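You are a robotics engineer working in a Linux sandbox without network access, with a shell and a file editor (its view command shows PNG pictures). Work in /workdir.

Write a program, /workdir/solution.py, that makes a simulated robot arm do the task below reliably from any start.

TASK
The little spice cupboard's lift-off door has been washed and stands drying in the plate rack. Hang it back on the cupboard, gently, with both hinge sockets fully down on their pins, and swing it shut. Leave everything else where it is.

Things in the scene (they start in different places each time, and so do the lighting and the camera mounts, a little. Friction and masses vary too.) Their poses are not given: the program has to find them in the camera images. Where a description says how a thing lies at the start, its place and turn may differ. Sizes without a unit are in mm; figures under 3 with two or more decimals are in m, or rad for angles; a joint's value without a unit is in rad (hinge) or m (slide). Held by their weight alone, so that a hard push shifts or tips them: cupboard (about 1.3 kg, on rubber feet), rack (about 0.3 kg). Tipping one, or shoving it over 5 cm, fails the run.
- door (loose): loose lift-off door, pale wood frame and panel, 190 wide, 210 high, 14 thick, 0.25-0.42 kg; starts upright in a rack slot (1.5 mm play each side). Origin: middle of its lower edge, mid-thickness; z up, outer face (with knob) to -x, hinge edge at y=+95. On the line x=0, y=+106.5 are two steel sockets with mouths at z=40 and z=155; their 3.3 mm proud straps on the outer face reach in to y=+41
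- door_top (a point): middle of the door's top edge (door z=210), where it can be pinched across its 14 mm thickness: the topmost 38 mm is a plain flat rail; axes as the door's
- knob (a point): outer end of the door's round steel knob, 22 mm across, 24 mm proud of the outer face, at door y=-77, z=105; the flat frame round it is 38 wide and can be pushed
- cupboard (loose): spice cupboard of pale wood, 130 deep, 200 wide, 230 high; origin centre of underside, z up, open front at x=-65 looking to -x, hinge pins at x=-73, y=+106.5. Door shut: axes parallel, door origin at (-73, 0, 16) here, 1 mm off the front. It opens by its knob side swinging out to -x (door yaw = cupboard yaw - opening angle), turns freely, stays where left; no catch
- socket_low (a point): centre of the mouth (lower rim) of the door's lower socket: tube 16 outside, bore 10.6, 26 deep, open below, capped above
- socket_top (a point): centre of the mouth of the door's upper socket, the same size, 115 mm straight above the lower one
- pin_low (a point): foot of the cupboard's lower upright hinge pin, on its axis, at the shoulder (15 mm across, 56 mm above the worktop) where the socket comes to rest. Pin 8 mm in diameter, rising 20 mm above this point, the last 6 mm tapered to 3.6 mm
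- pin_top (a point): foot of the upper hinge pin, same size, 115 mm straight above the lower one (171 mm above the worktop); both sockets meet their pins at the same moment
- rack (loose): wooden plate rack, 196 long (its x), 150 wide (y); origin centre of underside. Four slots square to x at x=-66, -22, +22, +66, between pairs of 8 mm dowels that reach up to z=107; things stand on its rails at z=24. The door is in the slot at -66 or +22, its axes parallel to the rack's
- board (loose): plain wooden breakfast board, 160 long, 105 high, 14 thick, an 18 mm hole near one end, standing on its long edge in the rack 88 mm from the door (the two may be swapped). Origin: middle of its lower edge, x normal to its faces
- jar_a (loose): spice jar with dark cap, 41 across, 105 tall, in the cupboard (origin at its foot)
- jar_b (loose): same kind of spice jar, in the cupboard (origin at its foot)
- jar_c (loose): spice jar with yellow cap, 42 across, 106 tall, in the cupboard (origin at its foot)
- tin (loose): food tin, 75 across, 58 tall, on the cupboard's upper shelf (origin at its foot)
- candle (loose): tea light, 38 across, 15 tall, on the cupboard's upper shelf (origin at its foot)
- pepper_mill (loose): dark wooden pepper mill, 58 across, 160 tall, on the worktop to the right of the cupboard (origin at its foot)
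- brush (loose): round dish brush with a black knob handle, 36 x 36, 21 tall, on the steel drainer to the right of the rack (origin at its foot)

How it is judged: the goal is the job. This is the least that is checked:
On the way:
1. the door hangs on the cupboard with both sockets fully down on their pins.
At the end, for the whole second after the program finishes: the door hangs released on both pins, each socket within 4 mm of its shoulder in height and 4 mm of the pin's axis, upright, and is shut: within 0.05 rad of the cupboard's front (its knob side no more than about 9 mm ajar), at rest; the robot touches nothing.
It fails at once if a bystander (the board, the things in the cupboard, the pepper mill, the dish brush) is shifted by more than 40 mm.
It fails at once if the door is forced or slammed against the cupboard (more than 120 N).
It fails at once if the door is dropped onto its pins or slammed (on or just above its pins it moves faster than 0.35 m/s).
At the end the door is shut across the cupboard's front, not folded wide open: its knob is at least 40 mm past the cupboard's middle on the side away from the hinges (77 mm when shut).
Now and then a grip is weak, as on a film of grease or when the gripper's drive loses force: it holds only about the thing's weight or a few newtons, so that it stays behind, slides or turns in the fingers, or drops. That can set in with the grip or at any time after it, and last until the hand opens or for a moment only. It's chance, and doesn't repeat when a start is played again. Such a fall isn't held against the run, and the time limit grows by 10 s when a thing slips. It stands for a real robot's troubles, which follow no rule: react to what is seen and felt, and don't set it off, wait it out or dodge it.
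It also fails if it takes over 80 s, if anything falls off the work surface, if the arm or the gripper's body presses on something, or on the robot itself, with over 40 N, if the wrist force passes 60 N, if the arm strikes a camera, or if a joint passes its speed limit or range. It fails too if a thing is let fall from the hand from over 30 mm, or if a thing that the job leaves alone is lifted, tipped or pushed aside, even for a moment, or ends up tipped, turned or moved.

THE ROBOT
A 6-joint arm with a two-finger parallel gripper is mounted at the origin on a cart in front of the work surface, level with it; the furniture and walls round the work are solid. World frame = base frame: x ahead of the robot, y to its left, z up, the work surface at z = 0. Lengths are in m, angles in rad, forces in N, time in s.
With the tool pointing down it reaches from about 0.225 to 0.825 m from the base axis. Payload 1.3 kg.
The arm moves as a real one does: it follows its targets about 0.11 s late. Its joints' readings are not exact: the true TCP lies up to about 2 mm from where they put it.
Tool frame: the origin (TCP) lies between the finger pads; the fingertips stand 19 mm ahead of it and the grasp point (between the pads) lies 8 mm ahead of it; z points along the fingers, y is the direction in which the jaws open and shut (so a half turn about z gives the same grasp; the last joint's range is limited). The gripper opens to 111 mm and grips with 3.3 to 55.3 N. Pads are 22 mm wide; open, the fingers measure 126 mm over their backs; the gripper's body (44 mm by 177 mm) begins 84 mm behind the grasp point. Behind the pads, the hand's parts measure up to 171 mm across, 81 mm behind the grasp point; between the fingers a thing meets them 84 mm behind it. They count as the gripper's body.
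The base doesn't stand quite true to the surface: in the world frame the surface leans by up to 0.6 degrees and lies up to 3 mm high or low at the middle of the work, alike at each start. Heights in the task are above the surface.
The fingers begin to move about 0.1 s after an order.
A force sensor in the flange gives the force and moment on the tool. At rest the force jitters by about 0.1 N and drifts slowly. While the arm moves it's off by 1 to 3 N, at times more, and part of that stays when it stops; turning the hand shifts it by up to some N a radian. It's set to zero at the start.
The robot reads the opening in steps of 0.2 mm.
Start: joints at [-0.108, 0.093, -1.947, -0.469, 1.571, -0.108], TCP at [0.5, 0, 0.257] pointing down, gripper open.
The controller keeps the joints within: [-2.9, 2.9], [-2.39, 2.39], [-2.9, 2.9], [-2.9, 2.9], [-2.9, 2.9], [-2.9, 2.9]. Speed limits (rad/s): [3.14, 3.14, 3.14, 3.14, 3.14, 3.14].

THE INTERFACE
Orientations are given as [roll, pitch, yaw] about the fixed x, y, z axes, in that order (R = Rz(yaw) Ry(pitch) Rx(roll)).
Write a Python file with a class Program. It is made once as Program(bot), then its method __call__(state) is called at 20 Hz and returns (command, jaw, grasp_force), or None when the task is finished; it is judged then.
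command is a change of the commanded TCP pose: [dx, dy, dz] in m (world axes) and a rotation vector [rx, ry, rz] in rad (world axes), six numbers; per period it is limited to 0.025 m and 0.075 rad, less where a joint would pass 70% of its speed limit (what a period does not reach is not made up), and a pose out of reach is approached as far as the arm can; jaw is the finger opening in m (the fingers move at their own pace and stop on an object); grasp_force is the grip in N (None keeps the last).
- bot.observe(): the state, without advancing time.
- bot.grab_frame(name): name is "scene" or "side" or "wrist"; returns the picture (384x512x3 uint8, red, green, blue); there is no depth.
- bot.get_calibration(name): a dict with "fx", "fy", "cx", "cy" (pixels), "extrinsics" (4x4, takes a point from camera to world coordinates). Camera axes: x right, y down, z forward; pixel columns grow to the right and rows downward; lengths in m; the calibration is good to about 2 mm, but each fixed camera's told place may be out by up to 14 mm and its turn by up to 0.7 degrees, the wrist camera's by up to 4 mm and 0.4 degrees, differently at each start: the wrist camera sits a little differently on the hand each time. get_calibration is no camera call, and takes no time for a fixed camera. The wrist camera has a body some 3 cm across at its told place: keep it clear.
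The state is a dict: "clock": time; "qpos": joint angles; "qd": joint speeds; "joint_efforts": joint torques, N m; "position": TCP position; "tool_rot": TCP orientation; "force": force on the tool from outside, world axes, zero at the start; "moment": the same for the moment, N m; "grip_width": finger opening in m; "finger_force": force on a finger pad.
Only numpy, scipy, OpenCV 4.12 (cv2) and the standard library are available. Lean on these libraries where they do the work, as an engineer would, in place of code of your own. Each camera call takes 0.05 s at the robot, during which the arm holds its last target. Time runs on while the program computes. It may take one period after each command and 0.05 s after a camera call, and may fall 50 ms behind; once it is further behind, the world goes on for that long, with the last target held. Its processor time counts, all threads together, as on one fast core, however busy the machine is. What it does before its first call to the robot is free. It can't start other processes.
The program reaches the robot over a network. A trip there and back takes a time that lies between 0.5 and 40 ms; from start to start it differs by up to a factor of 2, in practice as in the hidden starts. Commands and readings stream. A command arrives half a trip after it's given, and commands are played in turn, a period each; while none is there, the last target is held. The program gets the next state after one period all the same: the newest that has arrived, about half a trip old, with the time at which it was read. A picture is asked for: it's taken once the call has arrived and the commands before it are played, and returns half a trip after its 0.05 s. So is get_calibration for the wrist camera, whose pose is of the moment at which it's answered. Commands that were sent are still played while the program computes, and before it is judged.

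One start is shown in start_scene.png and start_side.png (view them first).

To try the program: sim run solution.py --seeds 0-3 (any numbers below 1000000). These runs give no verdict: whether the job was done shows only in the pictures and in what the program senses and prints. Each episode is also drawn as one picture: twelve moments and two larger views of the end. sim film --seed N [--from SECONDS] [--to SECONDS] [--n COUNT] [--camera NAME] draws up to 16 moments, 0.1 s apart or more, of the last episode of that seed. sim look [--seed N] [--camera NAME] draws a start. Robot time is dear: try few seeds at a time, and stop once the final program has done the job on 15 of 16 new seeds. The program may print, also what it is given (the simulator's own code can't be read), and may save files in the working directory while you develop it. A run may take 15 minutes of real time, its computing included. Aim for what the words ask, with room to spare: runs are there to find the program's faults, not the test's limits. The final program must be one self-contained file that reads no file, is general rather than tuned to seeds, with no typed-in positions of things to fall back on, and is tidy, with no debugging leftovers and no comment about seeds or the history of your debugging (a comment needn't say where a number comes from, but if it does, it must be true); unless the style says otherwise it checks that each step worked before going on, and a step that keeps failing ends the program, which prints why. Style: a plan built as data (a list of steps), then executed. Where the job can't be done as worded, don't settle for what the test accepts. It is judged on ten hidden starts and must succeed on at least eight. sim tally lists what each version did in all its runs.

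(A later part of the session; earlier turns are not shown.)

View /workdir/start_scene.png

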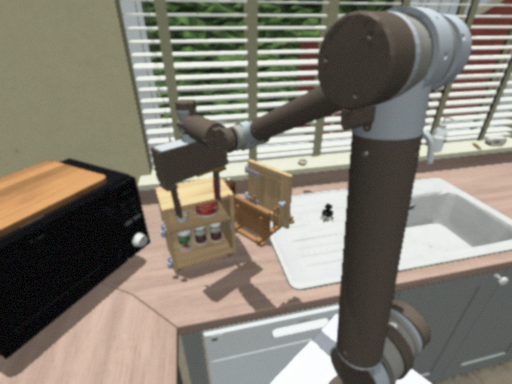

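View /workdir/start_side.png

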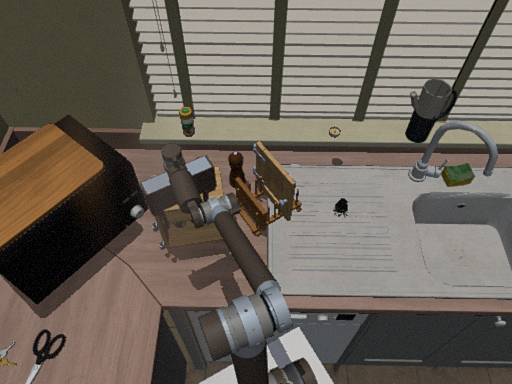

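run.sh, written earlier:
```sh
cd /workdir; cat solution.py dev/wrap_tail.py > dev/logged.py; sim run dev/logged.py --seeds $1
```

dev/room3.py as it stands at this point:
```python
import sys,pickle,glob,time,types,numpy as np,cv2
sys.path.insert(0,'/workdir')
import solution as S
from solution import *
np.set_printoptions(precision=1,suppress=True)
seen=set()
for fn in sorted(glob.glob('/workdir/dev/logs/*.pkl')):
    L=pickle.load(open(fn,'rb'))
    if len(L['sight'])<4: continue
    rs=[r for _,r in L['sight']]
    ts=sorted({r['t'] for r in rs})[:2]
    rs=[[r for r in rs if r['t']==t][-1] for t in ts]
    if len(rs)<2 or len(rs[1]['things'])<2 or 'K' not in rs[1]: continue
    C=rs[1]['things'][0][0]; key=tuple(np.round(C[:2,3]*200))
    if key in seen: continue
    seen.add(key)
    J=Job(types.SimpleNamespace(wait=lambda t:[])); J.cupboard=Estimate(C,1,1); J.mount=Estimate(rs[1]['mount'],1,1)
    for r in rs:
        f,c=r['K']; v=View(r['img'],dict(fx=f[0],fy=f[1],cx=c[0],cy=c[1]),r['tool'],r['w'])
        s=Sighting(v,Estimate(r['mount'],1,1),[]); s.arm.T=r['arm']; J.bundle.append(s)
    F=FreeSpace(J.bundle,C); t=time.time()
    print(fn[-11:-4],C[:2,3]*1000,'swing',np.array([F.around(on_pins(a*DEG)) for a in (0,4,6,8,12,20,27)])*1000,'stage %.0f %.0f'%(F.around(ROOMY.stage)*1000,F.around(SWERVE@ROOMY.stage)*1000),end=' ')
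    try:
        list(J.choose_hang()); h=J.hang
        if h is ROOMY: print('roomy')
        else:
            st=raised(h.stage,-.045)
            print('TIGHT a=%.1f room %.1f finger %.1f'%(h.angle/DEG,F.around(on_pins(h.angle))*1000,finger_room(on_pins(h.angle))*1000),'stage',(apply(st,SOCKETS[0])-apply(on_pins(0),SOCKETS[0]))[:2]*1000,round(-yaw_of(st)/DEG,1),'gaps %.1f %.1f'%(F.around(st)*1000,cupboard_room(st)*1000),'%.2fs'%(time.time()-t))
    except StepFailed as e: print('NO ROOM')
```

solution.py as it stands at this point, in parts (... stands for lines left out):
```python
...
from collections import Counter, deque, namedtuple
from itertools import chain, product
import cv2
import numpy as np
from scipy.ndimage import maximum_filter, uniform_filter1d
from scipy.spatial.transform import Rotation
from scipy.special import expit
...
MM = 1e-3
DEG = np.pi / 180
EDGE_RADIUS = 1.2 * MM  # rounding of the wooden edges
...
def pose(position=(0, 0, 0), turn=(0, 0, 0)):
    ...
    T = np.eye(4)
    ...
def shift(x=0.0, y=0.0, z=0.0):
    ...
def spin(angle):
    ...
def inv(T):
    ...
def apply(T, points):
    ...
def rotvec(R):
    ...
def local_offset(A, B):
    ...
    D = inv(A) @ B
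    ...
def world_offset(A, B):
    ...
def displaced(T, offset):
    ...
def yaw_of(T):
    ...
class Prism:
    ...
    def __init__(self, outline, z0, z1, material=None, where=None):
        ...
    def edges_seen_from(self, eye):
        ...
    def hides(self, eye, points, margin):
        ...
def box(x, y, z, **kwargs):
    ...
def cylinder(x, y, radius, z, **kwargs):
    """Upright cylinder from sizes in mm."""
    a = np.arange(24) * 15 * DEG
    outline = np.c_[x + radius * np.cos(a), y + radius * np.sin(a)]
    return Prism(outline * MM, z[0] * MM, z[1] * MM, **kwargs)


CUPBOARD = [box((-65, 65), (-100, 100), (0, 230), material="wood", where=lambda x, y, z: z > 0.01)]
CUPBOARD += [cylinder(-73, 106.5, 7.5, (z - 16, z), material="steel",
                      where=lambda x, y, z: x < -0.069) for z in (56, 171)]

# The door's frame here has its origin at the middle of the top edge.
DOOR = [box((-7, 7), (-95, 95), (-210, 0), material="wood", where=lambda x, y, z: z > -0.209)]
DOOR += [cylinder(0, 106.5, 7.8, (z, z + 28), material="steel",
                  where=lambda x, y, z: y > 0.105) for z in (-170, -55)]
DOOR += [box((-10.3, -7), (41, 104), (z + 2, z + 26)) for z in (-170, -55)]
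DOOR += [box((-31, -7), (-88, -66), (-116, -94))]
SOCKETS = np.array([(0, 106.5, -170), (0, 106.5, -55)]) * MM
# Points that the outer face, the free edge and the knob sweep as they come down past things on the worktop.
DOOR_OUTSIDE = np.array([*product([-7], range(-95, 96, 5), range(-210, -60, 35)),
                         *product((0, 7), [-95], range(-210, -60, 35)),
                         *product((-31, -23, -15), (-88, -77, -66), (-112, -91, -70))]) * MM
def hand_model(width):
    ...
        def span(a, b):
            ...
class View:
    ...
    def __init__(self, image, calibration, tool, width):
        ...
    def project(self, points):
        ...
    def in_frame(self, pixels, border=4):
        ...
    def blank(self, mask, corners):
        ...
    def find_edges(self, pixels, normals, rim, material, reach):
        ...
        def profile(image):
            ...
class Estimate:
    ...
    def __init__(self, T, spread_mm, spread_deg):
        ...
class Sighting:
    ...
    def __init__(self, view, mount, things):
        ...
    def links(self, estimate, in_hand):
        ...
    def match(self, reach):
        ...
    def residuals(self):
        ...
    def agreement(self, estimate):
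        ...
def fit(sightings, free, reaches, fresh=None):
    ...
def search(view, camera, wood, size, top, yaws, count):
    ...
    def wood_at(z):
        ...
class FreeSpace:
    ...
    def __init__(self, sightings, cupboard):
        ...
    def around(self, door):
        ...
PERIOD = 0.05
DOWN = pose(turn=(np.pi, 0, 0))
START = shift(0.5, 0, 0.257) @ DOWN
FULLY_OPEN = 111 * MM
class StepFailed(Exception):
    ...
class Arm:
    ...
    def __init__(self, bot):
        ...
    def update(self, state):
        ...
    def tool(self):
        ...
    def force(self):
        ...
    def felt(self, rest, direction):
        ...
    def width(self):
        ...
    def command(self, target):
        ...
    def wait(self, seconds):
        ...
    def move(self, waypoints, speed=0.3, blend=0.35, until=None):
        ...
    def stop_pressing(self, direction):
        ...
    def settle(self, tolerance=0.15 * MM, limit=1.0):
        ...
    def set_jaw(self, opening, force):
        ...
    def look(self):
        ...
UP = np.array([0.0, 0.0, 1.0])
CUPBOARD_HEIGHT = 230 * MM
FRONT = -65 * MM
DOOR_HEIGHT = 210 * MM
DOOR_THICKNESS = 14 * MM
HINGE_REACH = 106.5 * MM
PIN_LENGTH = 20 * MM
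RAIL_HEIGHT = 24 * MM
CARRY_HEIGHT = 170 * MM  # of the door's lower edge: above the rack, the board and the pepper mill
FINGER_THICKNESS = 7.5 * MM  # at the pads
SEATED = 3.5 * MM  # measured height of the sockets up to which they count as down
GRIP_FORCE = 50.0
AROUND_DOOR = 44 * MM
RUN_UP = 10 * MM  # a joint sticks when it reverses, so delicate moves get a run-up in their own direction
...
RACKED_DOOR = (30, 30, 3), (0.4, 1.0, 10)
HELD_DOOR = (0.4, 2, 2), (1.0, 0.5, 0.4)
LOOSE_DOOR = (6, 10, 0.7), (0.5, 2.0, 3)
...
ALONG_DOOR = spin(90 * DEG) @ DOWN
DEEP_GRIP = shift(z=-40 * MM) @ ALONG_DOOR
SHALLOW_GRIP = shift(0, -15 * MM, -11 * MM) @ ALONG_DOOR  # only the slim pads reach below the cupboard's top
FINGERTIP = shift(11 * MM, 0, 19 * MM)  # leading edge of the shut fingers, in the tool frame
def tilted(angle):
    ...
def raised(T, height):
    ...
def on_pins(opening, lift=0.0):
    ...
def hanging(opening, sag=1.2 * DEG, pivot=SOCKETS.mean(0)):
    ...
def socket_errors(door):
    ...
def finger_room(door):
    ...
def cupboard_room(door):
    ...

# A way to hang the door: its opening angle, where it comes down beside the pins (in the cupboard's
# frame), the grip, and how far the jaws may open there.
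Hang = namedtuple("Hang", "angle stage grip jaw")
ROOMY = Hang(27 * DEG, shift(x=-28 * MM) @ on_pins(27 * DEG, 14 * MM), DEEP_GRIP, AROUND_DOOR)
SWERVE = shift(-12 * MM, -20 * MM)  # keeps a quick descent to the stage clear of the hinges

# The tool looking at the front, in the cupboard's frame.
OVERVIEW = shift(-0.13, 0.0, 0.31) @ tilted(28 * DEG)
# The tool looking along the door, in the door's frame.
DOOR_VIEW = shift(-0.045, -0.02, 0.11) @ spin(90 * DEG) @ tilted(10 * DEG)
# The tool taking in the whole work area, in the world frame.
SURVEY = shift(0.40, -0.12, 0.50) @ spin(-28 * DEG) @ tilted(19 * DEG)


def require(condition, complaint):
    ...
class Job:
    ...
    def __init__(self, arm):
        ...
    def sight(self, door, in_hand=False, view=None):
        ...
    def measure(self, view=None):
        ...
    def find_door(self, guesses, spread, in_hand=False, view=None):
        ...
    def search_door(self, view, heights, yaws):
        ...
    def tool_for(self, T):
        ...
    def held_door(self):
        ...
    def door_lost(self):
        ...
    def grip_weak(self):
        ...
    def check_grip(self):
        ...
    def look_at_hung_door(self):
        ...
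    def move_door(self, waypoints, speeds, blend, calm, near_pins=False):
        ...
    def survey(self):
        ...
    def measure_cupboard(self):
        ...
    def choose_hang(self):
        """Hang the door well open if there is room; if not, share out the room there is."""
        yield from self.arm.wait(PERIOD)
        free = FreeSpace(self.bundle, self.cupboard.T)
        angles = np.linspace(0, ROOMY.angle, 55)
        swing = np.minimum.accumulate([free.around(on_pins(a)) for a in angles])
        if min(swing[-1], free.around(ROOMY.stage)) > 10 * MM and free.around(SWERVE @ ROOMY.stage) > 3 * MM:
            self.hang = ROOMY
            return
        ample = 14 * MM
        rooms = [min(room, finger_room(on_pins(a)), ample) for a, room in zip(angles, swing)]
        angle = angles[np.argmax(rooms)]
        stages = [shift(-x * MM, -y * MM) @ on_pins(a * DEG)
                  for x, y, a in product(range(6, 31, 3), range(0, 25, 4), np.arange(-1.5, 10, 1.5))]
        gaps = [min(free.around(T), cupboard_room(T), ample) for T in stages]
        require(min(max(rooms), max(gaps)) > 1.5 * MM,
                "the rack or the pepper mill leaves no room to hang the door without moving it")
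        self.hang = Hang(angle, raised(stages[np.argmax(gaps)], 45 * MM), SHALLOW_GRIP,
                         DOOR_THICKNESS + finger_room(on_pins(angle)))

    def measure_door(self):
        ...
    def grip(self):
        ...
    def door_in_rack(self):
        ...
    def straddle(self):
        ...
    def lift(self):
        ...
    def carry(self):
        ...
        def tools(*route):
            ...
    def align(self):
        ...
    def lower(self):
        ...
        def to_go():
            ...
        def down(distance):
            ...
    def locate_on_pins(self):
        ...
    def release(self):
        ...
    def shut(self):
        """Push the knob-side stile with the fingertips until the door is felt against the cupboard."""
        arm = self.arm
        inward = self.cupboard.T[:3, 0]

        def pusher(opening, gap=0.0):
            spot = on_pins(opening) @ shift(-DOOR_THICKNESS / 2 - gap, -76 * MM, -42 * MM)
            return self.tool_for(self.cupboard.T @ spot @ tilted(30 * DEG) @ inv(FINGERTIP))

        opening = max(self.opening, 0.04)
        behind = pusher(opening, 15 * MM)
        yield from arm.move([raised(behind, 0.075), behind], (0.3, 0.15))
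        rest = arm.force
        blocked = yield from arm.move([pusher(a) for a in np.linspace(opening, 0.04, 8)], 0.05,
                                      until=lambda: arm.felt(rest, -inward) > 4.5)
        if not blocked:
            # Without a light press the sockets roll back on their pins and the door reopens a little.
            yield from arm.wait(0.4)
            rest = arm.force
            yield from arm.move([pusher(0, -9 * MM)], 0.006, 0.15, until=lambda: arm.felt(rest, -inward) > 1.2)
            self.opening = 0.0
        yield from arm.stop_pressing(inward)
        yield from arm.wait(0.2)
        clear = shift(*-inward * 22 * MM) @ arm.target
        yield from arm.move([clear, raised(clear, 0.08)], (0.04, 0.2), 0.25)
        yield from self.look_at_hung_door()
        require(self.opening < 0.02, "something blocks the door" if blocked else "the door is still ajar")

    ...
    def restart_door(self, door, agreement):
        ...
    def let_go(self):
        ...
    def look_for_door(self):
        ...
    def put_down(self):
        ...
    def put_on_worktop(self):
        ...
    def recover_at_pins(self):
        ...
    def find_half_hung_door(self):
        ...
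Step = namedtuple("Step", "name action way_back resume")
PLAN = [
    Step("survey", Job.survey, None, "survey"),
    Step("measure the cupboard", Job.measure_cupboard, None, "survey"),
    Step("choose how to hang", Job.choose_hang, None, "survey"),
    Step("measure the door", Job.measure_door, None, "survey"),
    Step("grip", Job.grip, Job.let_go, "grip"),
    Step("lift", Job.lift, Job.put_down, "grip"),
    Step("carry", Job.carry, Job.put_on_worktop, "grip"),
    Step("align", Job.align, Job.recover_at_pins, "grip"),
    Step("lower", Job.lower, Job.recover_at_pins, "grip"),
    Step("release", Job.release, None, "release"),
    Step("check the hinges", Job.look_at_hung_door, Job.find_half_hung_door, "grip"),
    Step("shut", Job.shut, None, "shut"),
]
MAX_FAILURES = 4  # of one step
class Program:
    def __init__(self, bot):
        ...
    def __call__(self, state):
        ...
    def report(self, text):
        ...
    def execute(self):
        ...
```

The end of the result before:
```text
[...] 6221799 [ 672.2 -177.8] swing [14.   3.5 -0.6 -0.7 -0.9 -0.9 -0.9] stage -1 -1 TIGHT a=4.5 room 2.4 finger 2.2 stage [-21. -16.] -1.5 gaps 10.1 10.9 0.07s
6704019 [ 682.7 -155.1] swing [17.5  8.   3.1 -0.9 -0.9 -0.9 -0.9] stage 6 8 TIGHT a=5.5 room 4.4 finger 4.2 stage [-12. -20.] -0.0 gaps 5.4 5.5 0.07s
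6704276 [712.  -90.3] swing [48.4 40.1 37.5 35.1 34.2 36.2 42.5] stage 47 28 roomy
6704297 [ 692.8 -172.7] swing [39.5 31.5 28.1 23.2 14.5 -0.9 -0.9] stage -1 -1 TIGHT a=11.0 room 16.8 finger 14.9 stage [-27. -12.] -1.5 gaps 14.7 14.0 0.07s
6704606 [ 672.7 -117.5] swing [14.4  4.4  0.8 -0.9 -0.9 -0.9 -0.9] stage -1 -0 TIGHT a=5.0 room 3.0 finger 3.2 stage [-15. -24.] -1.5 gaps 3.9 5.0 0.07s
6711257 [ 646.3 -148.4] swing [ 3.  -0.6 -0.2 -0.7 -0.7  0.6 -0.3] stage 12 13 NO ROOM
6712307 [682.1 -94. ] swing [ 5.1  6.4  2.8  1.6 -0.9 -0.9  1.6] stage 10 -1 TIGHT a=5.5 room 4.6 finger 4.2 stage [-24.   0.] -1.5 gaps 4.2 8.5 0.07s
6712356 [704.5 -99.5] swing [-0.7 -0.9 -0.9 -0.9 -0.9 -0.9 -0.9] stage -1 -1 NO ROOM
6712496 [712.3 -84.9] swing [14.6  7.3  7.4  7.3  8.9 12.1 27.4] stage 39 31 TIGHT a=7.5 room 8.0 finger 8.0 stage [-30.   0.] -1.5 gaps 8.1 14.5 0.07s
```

```bash
cd /workdir && python3 - <<'E'
s=open('solution.py').read()
def rep(a,b,n=1):
    global s
    assert s.count(a)==n,(a,s.count(a))
    s=s.replace(a,b)
rep('''        yield from self.arm.wait(PERIOD)
        free =''','''        yield from self.arm.move([self.cupboard.T @ SWING_VIEW])
        yield from self.arm.settle(0.3 * MM)
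        self.measure()
        free =''')
rep('''# The tool looking at the front, in the cupboard's frame.
OVERVIEW = shift(-0.13, 0.0, 0.31) @ tilted(28 * DEG)
''','''# The tool looking at the front and at the door's swing, in the cupboard's frame.
OVERVIEW = shift(-0.13, 0.0, 0.31) @ tilted(28 * DEG)
SWING_VIEW = shift(-0.24, -0.11, 0.32) @ tilted(10 * DEG)
''')
open('solution.py','w').write(s)
E
awk 'length>120{print FNR": "$0}' solution.py
mkdir -p dev/old && mv dev/logs/* dev/old/
cat solution.py dev/wrap_tail.py > dev/lookonly.py && echo 'PLAN=PLAN[:3]; MAX_FAILURES=1' >> dev/lookonly.py
sed -i 's/rs})\[:2\]/rs})[:3]/; s/C=rs\[1\]/C=rs[-1]/; s/wait=lambda t:\[\])/move=lambda *a:[],settle=lambda *a:[])/; s/    F=FreeSpace/    J.measure=lambda:0; F=FreeSpace/' dev/room3.py
sim run dev/lookonly.py --seeds 2115,2014,2031,2100,3,4 2>&1 | grep "^seed\|log \|fail\|giving"; python3 dev/room3.py
```

```text
939:         yield from arm.move([raised(self.door.T @ self.hang.grip, -2 * MM)], 0.04, 0.15, until=lambda: arm.felt(rest, UP) > 3)
seed 2115: ran (8.29 s, 0.89 s of it while the program computed)
      6.8 s  'choose how to hang' failed: the rack or the pepper mill leaves no room to hang the door without moving it
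      6.8 s  giving up: 'choose how to hang' keeps failing
    log /workdir/dev/logs/7143903.pkl end 6.6667
seed 2014: stopped at 6.61 s: the program stopped with an error, or used up its computing time (6.61 s, 0.67 s of it while the program computed)
    log /workdir/dev/logs/7143353.pkl end 6.5167
seed 2031: ran (7.76 s, 0.88 s of it while the program computed)
      6.2 s  'choose how to hang' failed: the rack or the pepper mill leaves no room to hang the door without moving it
      6.2 s  giving up: 'choose how to hang' keeps failing
    log /workdir/dev/logs/7143055.pkl end 6.1583
seed 2100: stopped at 6.68 s: the program stopped with an error, or used up its computing time (6.68 s, 0.66 s of it while the program computed)
    log /workdir/dev/logs/7143013.pkl end 6.5833
seed 3: stopped at 6.72 s: the program stopped with an error, or used up its computing time (6.72 s, 0.63 s of it while the program computed)
    log /workdir/dev/logs/7151826.pkl end 6.625
seed 4: stopped at 6.40 s: the program stopped with an error, or used up its computing time (6.4 s, 0.64 s of it while the program computed)
    log /workdir/dev/logs/7151914.pkl end 6.3083
seed 3 drawn, picture: /workdir/pics/film_55_3.png
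seed 4 drawn, picture: /workdir/pics/film_55_4.png
seed 2014 drawn, picture: /workdir/pics/film_55_2014.png
seed 2031 drawn, picture: /workdir/pics/film_55_2031.png
seed 2100 drawn, picture: /workdir/pics/film_55_2100.png
seed 2115 drawn, picture: /workdir/pics/film_55_2115.png
7143013 [ 672.1 -117.4] swing [15.3  6.   2.9 -0.7 -0.8 -0.8 -0.8] stage 12 14 TIGHT a=5.0 room 3.7 finger 3.2 stage [-15. -16.] -1.5 gaps 5.5 5.0 0.08s
7143055 [704.  -99.3] swing [-0.6 -0.7 -0.8 -0.8 -0.8 -0.8 -0.8] stage -1 -1 NO ROOM
7143353 [681.4 -93.7] swing [ 6.   7.3  2.4  1.8 -0.7 -0.8  3.6] stage 12 -1 TIGHT a=5.5 room 4.2 finger 4.2 stage [-21.   0.] -1.5 gaps 4.2 5.5 0.08s
7143903 [ 646.  -148.4] swing [ 2.4  0.4  1.4 -0.6 -0.6  0.5  3.5] stage 12 13 NO ROOM
7151826 [581.7 -11.2] swing [90.9 89.9 89.2 88.8 88.8 89.9 66.7] stage 38 37 roomy
7151914 [612.2 -15.3] swing [47.6 47.6 44.7 44.8 48.5 66.  64.6] stage 37 35 roomy
```

```bash
cd /workdir && cat > dev/room4.py <<'E'
import sys,pickle,numpy as np,cv2
sys.path.insert(0,'/workdir')
from solution import *
np.set_printoptions(precision=0,suppress=True)
rows=[]
for n in sys.argv[1:]:
    L=pickle.load(open(f'/workdir/dev/logs/{n}.pkl','rb')); rs=[r for _,r in L['sight']]
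    rs=[[r for r in rs if r['t']==t][-1] for t in sorted({r['t'] for r in rs})[:3]]; C=rs[-1]['things'][0][0]
    B=[]
    for r in rs:
        f,c=r['K']; v=View(r['img'],dict(fx=f[0],fy=f[1],cx=c[0],cy=c[1]),r['tool'],r['w'])
        s=Sighting(v,Estimate(r['mount'],1,1),[]); s.arm.T=r['arm']; B.append(s)
    F=FreeSpace(B,C); door=on_pins(5*DEG); cl=[];px=[]
    for view,T,d in F.maps:
        seen=apply(T@door,DOOR_OUTSIDE); p=view.project(seen); px.append(p)
        cl.append(cv2.remap(d,np.float32([p]),None,1)[0]*seen[:,2]/view.focal.mean())
    m=np.max(cl,0); i=np.argsort(m)[:6]; print(n); print(np.c_[apply(door,DOOR_OUTSIDE)[i],np.array(cl).T[i]]*1000)
    ims=[]
    for r,p in zip(rs,px):
        o=np.int32(p[i].mean(0))-(50,40); im=cv2.resize(r['img'][o[1]:o[1]+80,o[0]:o[0]+100,::-1],None,fx=6,fy=6,interpolation=cv2.INTER_CUBIC)
        for q,mm in zip(p,m): cv2.circle(im,tuple(np.int32((q-o+.5)*6)),2,(0,0,255) if mm<.003 else (255,0,0),-1)
        ims.append(im)
    rows.append(np.hstack(ims))
cv2.imwrite('dev/t.png',np.vstack(rows))
E
python3 dev/room4.py 7143903 7143055 7143353
```

View /workdir/dev/t.png

```text
7143903
[[-113.  -85.  135.    1.   -1.    1.]
 [-113.  -85.  156.    0.   -1.    1.]
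 [-121.  -85.  156.    1.   -1.    2.]
 [-105.  -86.  114.    2.    3.    0.]
 [-105.  -86.  135.    3.    1.    3.]
 [-113.  -85.  114.    4.   -1.    1.]]
7143055
[[ -97.  -89.   16.   -1.   -1.   -1.]
 [ -97.  -84.   16.   -1.   -1.   -1.]
 [ -96.  -79.   16.   -1.   -1.   -1.]
 [ -97.  -84.   51.   -1.   -1.   -1.]
 [-121.  -85.  114.   -1.   -1.   -1.]
 [-120.  -74.  114.   -1.   -1.   -1.]]
7143353
[[ -98.  -94.   86.    1.    6.    1.]
 [ -98.  -94.  121.    3.    6.    4.]
 [ -98.  -94.   51.    2.    6.    2.]
 [ -97.  -89.   86.    5.    7.    6.]
 [-113.  -85.  156.    7.   -1.    8.]
 [-105.  -86.  135.    7.   -0.    8.]]
```

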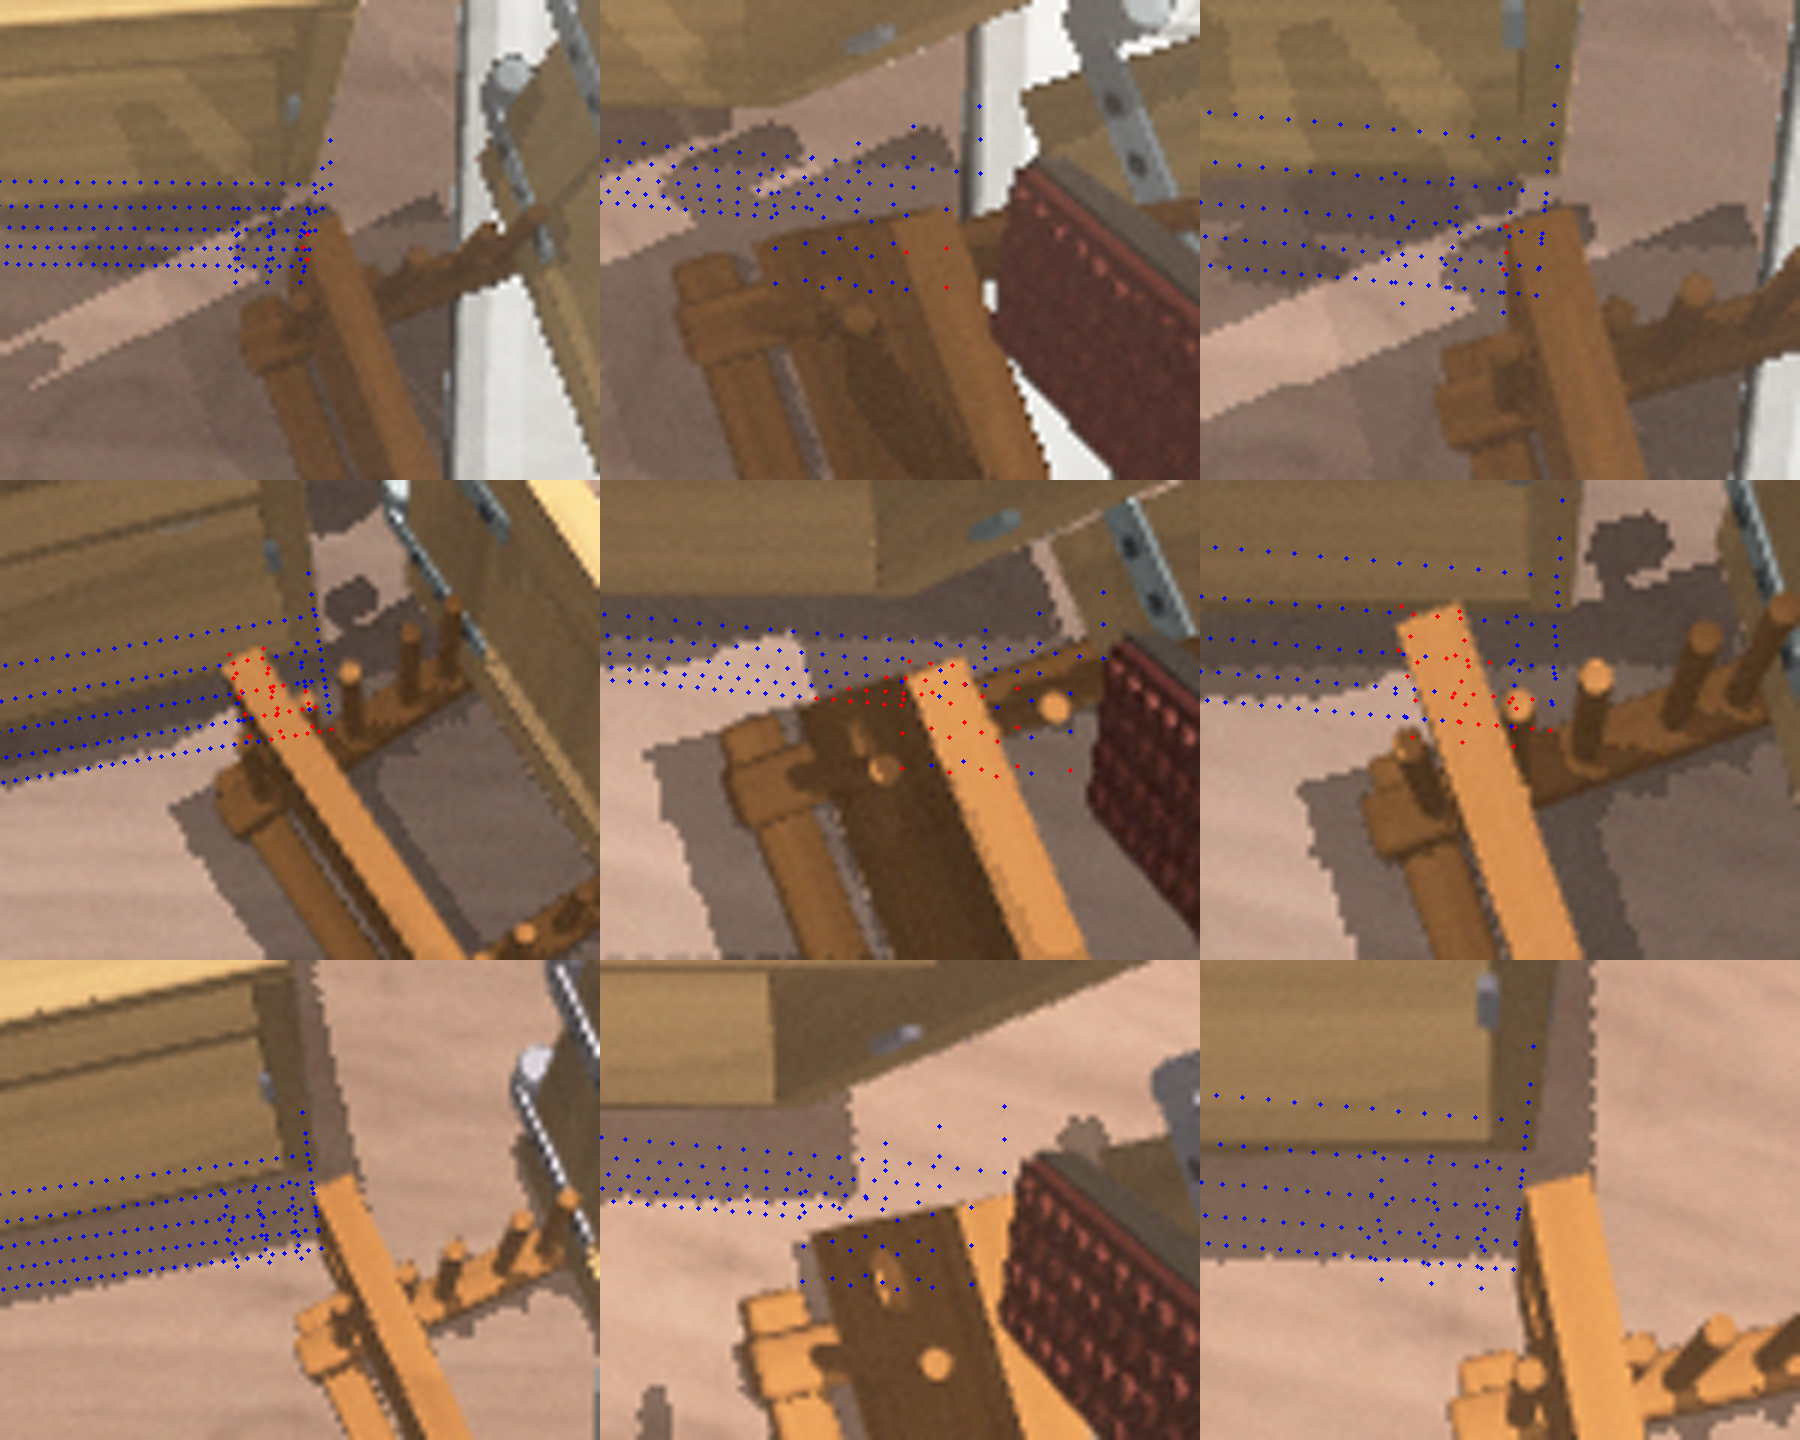

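```bash
cd /workdir && python3 - <<'E'
s=open('solution.py').read()
def rep(a,b,n=1):
    global s
    assert s.count(a)==n,(a,s.count(a))
    s=s.replace(a,b)
rep("product((-31, -23, -15), (-88","product((-31, -23), (-88")
a=s.index("        ample = 14 * MM"); b=s.index("        stages = [shift")
s=s[:a]+'''        ample = 14 * MM
        fingers = np.array([finger_room(on_pins(a)) for a in angles])
        rooms = np.where(fingers > 2 * MM, np.minimum(swing, fingers).clip(max=ample), 0)
        best = rooms.argmax()
'''+s[b:]
rep('''        require(min(max(rooms), max(gaps)) > 1.5 * MM,''','''        require(rooms[best] > 0 and max(gaps) > 1.5 * MM,''')
rep('''        self.hang = Hang(angle, raised(stages[np.argmax(gaps)], 45 * MM), SHALLOW_GRIP,
                         DOOR_THICKNESS + finger_room(on_pins(angle)))''','''        stage = raised(stages[np.argmax(gaps)], 45 * MM)  # the lower socket is then between the two hinges
        self.hang = Hang(angles[best], stage, SHALLOW_GRIP, DOOR_THICKNESS + fingers[best])''')
rep('''        rest = arm.force
        yield from arm.move([raised(self.door.T @ self.hang.grip, -2 * MM)], 0.04, 0.15, until''','''        rest, standing = arm.force, raised(self.door.T @ self.hang.grip, -2 * MM)
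        yield from arm.move([standing], 0.04, 0.15, until''')
open('solution.py','w').write(s)
E
python3 dev/room3.py; sh dev/run.sh 1001,2022,2054
```

```text
7143013 [ 672.1 -117.4] swing [15.3  6.   2.9 -0.7 -0.8 -0.8 -0.8] stage 12 14 TIGHT a=5.0 room 3.7 finger 3.2 stage [-15. -16.] -1.5 gaps 5.5 5.0 0.09s
7143055 [704.  -99.3] swing [-0.6 -0.7 -0.8 -0.8 -0.8 -0.8 -0.8] stage -1 -1 NO ROOM
7143353 [681.4 -93.7] swing [ 6.   7.3  2.4  1.8 -0.7 -0.8  3.6] stage 12 -1 TIGHT a=5.5 room 4.2 finger 4.2 stage [-21.   0.] -1.5 gaps 4.2 5.5 0.09s
7143903 [ 646.  -148.4] swing [ 2.4  0.4  1.7 -0.6 -0.6  0.5  3.5] stage 12 13 NO ROOM
7151826 [581.7 -11.2] swing [90.9 89.9 89.2 88.8 88.8 89.9 66.7] stage 38 37 roomy
7151914 [612.2 -15.3] swing [47.6 47.6 44.7 44.8 48.5 66.  64.6] stage 37 35 roomy
seed 1001: ran (37.43 s, 1.77 s of it while the program computed)
  peaks (forces smoothed over 0.04 s; joint_speed as a share of its limit): {'wrist_N': 5.18, 'joint_speed': 0.36}
  printed:
     36.0 s  done: the door hangs on its pins, -0.003 rad from shut
    survey@0.0 cupboard@2.0 hang@4.5 door@6.3 grip@7.9 lift@12.4 carry@13.4 align@20.5 lower@22.4 release@25.2 hinges@26.7 shut@29.2
    sockets 6.3:(6.0,0.0) 6.3:(7.2,0.0) 6.3:(10.0,0.0) 6.3:(13.4,0.0) 6.3:(17.1,0.0) 6.3:(20.9,0.0) 6.3:(24.7,0.0) 6.3:(9.0,0.0) 6.3:(9.8,0.0) 6.3:(12.0,0.0) 6.3:(15.0,0.0) 6.3:(18.4,0.0) 6.3:(21.9,0.0) 6.3:(25.6,0.0) 6.3:(12.6,0.0) 6.3:(14.4,0.0) 6.3:(17.0,0.0) 6.3:(20.0,0.0) 6.3:(23.3,0.0) 6.3:(26.8,0.0) 6.3:(15.5,0.0) 6.3:(19.2,0.0) 6.3:(25.0,0.0) 6.3:(28.3,0.0) 6.3:(18.0,0.0) 6.3:(19.7,0.0) 6.3:(21.6,0.0) 6.3:(24.1,0.0) 6.3:(26.9,0.0) 6.3:(30.0,0.0) 6.3:(21.0,0.0) 6.3:(21.4,0.0) 6.3:(22.5,0.0) 6.3:(24.2,0.0) 6.3:(26.4,0.0) 6.3:(29.0,0.0) 6.3:(31.9,0.0) 6.3:(24.0,0.0) 6.3:(24.3,0.0) 6.3:(25.3,0.0) 6.3:(28.8,0.0) 6.3:(31.2,0.0) 6.3:(33.9,0.0) 6.3:(27.0,0.0) 6.3:(27.3,0.0) 6.3:(28.2,0.0) 6.3:(29.5,0.0) 6.3:(31.4,0.0) 6.3:(33.6,0.0) 6.3:(36.1,0.0) 6.3:(30.3,0.0) 6.3:(31.0,0.0) 6.3:(32.3,0.0) 6.3:(34.0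,0.0) 6.3:(38.4,0.0) 20.5:(26.2,45.3) 22.4:(0.5,25.4) 25.2:(1.5,-1.0) 29.2:(1.4,-0.6) 36.0:(1.3,0.2) W 3.8494130220140135
    agree 99/99 99/98 99/98 98/98 98/98 97/98 97/98 44/97 44/96 95/98 98/96 100/100 100/95 100/98 100/98 100/98
    log /workdir/dev/logs/7247114.pkl end 35.95
seed 2022: ran (77.43 s, 3.55 s of it while the program computed)
  peaks (forces smoothed over 0.04 s; joint_speed as a share of its limit): {'wrist_N': 14.31, 'joint_speed': 0.35}
  printed:
     20.8 s  'align' failed: the door has run into something
     34.2 s  'align' failed: the door has run into something
     47.9 s  'align' failed: the door has run into something
     76.0 s  done: the door hangs on its pins, -0.006 rad from shut
    survey@0.0 cupboard@2.0 hang@4.5 door@6.1 grip@7.5 lift@12.1 carry@13.1 align@19.9 grip@27.3 lift@30.7 carry@31.7 align@33.3 grip@40.7 lift@44.4 carry@45.4 align@47.0 grip@54.3 lift@57.9 carry@58.9 align@60.5 lower@62.0 release@64.7 hinges@66.3 shut@68.8
    sockets 6.1:(6.0,0.0) 6.1:(7.2,0.0) 6.1:(10.0,0.0) 6.1:(13.4,0.0) 6.1:(17.1,0.0) 6.1:(20.9,0.0) 6.1:(24.7,0.0) 6.1:(9.0,0.0) 6.1:(9.8,0.0) 6.1:(12.0,0.0) 6.1:(15.0,0.0) 6.1:(18.4,0.0) 6.1:(21.9,0.0) 6.1:(25.6,0.0) 6.1:(12.6,0.0) 6.1:(14.4,0.0) 6.1:(17.0,0.0) 6.1:(20.0,0.0) 6.1:(23.3,0.0) 6.1:(26.8,0.0) 6.1:(15.5,0.0) 6.1:(19.2,0.0) 6.1:(25.0,0.0) 6.1:(28.3,0.0) 6.1:(18.0,0.0) 6.1:(19.7,0.0) 6.1:(21.6,0.0) 6.1:(24.1,0.0) 6.1:(26.9,0.0) 6.1:(30.0,0.0) 6.1:(21.0,0.0) 6.1:(21.4,0.0) 6.1:(22.5,0.0) 6.1:(24.2,0.0) 6.1:(26.4,0.0) 6.1:(29.0,0.0) 6.1:(31.9,0.0) 6.1:(24.0,0.0) 6.1:(24.3,0.0) 6.1:(25.3,0.0) 6.1:(28.8,0.0) 6.1:(31.2,0.0) 6.1:(33.9,0.0) 6.1:(27.0,0.0) 6.1:(27.3,0.0) 6.1:(28.2,0.0) 6.1:(29.5,0.0) 6.1:(31.4,0.0) 6.1:(33.6,0.0) 6.1:(36.1,0.0) 6.1:(30.3,0.0) 6.1:(31.0,0.0) 6.1:(32.3,0.0) 6.1:(34.0,0.0) 6.1:(38.4,0.0) 19.9:(30.9,45.0) 21.3:(5.7,34.8) 31.7:(33.2,0.3) 33.3:(29.3,49.1) 34.8:(4.4,33.6) 45.4:(32.5,-0.8) 47.0:(29.3,48.9) 48.4:(4.1,33.3) 58.9:(31.3,0.0) 60.5:(29.3,49.0) 62.0:(0.6,24.1) 64.7:(1.9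,-3.5) 68.8:(1.5,-1.3) 76.0:(1.5,-0.5) W 3.88123177953275
    agree 96/96 96/99 96/99 93/97 91/97 93/99 91/99 89/100 91/98 94/100 100/76 92/96 70/26 75/13 86/27 100/84 96/96 93/96 94/93 79/89 78/91 80/90 91/94 69/19 75/6 89/34 91/83 94/93 93/94 96/93 80/89 79/93 85/93 92/96 74/15 76/8 90/81 93/82 96/96 96/96 95/95 75/91 77/91 85/94 92/94 97/90 89/94 91/100 94/100
    log /workdir/dev/logs/7289270.pkl end 75.9333
seed 2054: ran (48.41 s, 2.08 s of it while the program computed)
  peaks (forces smoothed over 0.04 s; joint_speed as a share of its limit): {'wrist_N': 4.7, 'joint_speed': 0.35}
  printed:
     17.9 s  'carry' failed: the door has slipped in the fingers
     47.0 s  done: the door hangs on its pins, -0.002 rad from shut
    survey@0.0 cupboard@2.0 hang@4.6 door@6.3 grip@8.0 lift@12.7 carry@13.7 grip@24.4 lift@28.6 carry@29.6 align@31.2 lower@33.5 release@36.2 hinges@37.6 shut@40.2
    sockets 6.3:(6.0,0.0) 6.3:(7.2,0.0) 6.3:(10.0,0.0) 6.3:(13.4,0.0) 6.3:(17.1,0.0) 6.3:(20.9,0.0) 6.3:(24.7,0.0) 6.3:(9.0,0.0) 6.3:(9.8,0.0) 6.3:(12.0,0.0) 6.3:(15.0,0.0) 6.3:(18.4,0.0) 6.3:(21.9,0.0) 6.3:(25.6,0.0) 6.3:(12.6,0.0) 6.3:(14.4,0.0) 6.3:(17.0,0.0) 6.3:(20.0,0.0) 6.3:(23.3,0.0) 6.3:(26.8,0.0) 6.3:(15.5,0.0) 6.3:(19.2,0.0) 6.3:(25.0,0.0) 6.3:(28.3,0.0) 6.3:(18.0,0.0) 6.3:(19.7,0.0) 6.3:(21.6,0.0) 6.3:(24.1,0.0) 6.3:(26.9,0.0) 6.3:(30.0,0.0) 6.3:(21.0,0.0) 6.3:(21.4,0.0) 6.3:(22.5,0.0) 6.3:(24.2,0.0) 6.3:(26.4,0.0) 6.3:(29.0,0.0) 6.3:(31.9,0.0) 6.3:(24.0,0.0) 6.3:(24.3,0.0) 6.3:(25.3,0.0) 6.3:(28.8,0.0) 6.3:(31.2,0.0) 6.3:(33.9,0.0) 6.3:(27.0,0.0) 6.3:(27.3,0.0) 6.3:(28.2,0.0) 6.3:(29.5,0.0) 6.3:(31.4,0.0) 6.3:(33.6,0.0) 6.3:(36.1,0.0) 6.3:(30.3,0.0) 6.3:(31.0,0.0) 6.3:(32.3,0.0) 6.3:(34.0,0.0) 6.3:(38.4,0.0) 29.6:(26.4,2.5) 31.2:(25.0,48.1) 33.5:(0.7,24.9) 36.2:(1.2,-2.1) 40.2:(1.5,-1.2) 47.0:(1.4,-0.3) W 3.918923533073799
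    agree 99/99 99/99 99/99 99/100 96/99 97/99 96/100 70/98 74/98 100/98 100/86 97/99 97/99 98/99 100/98 100/96 100/96 98/90 97/95 97/98 99/98 100/96
    log /workdir/dev/logs/7259800.pkl end 46.9333
seed 1001 drawn, picture: /workdir/pics/film_58_1001.png
seed 2022 drawn, picture: /workdir/pics/film_58_2022.png
seed 2054 drawn, picture: /workdir/pics/film_58_2054.png
3 run
```

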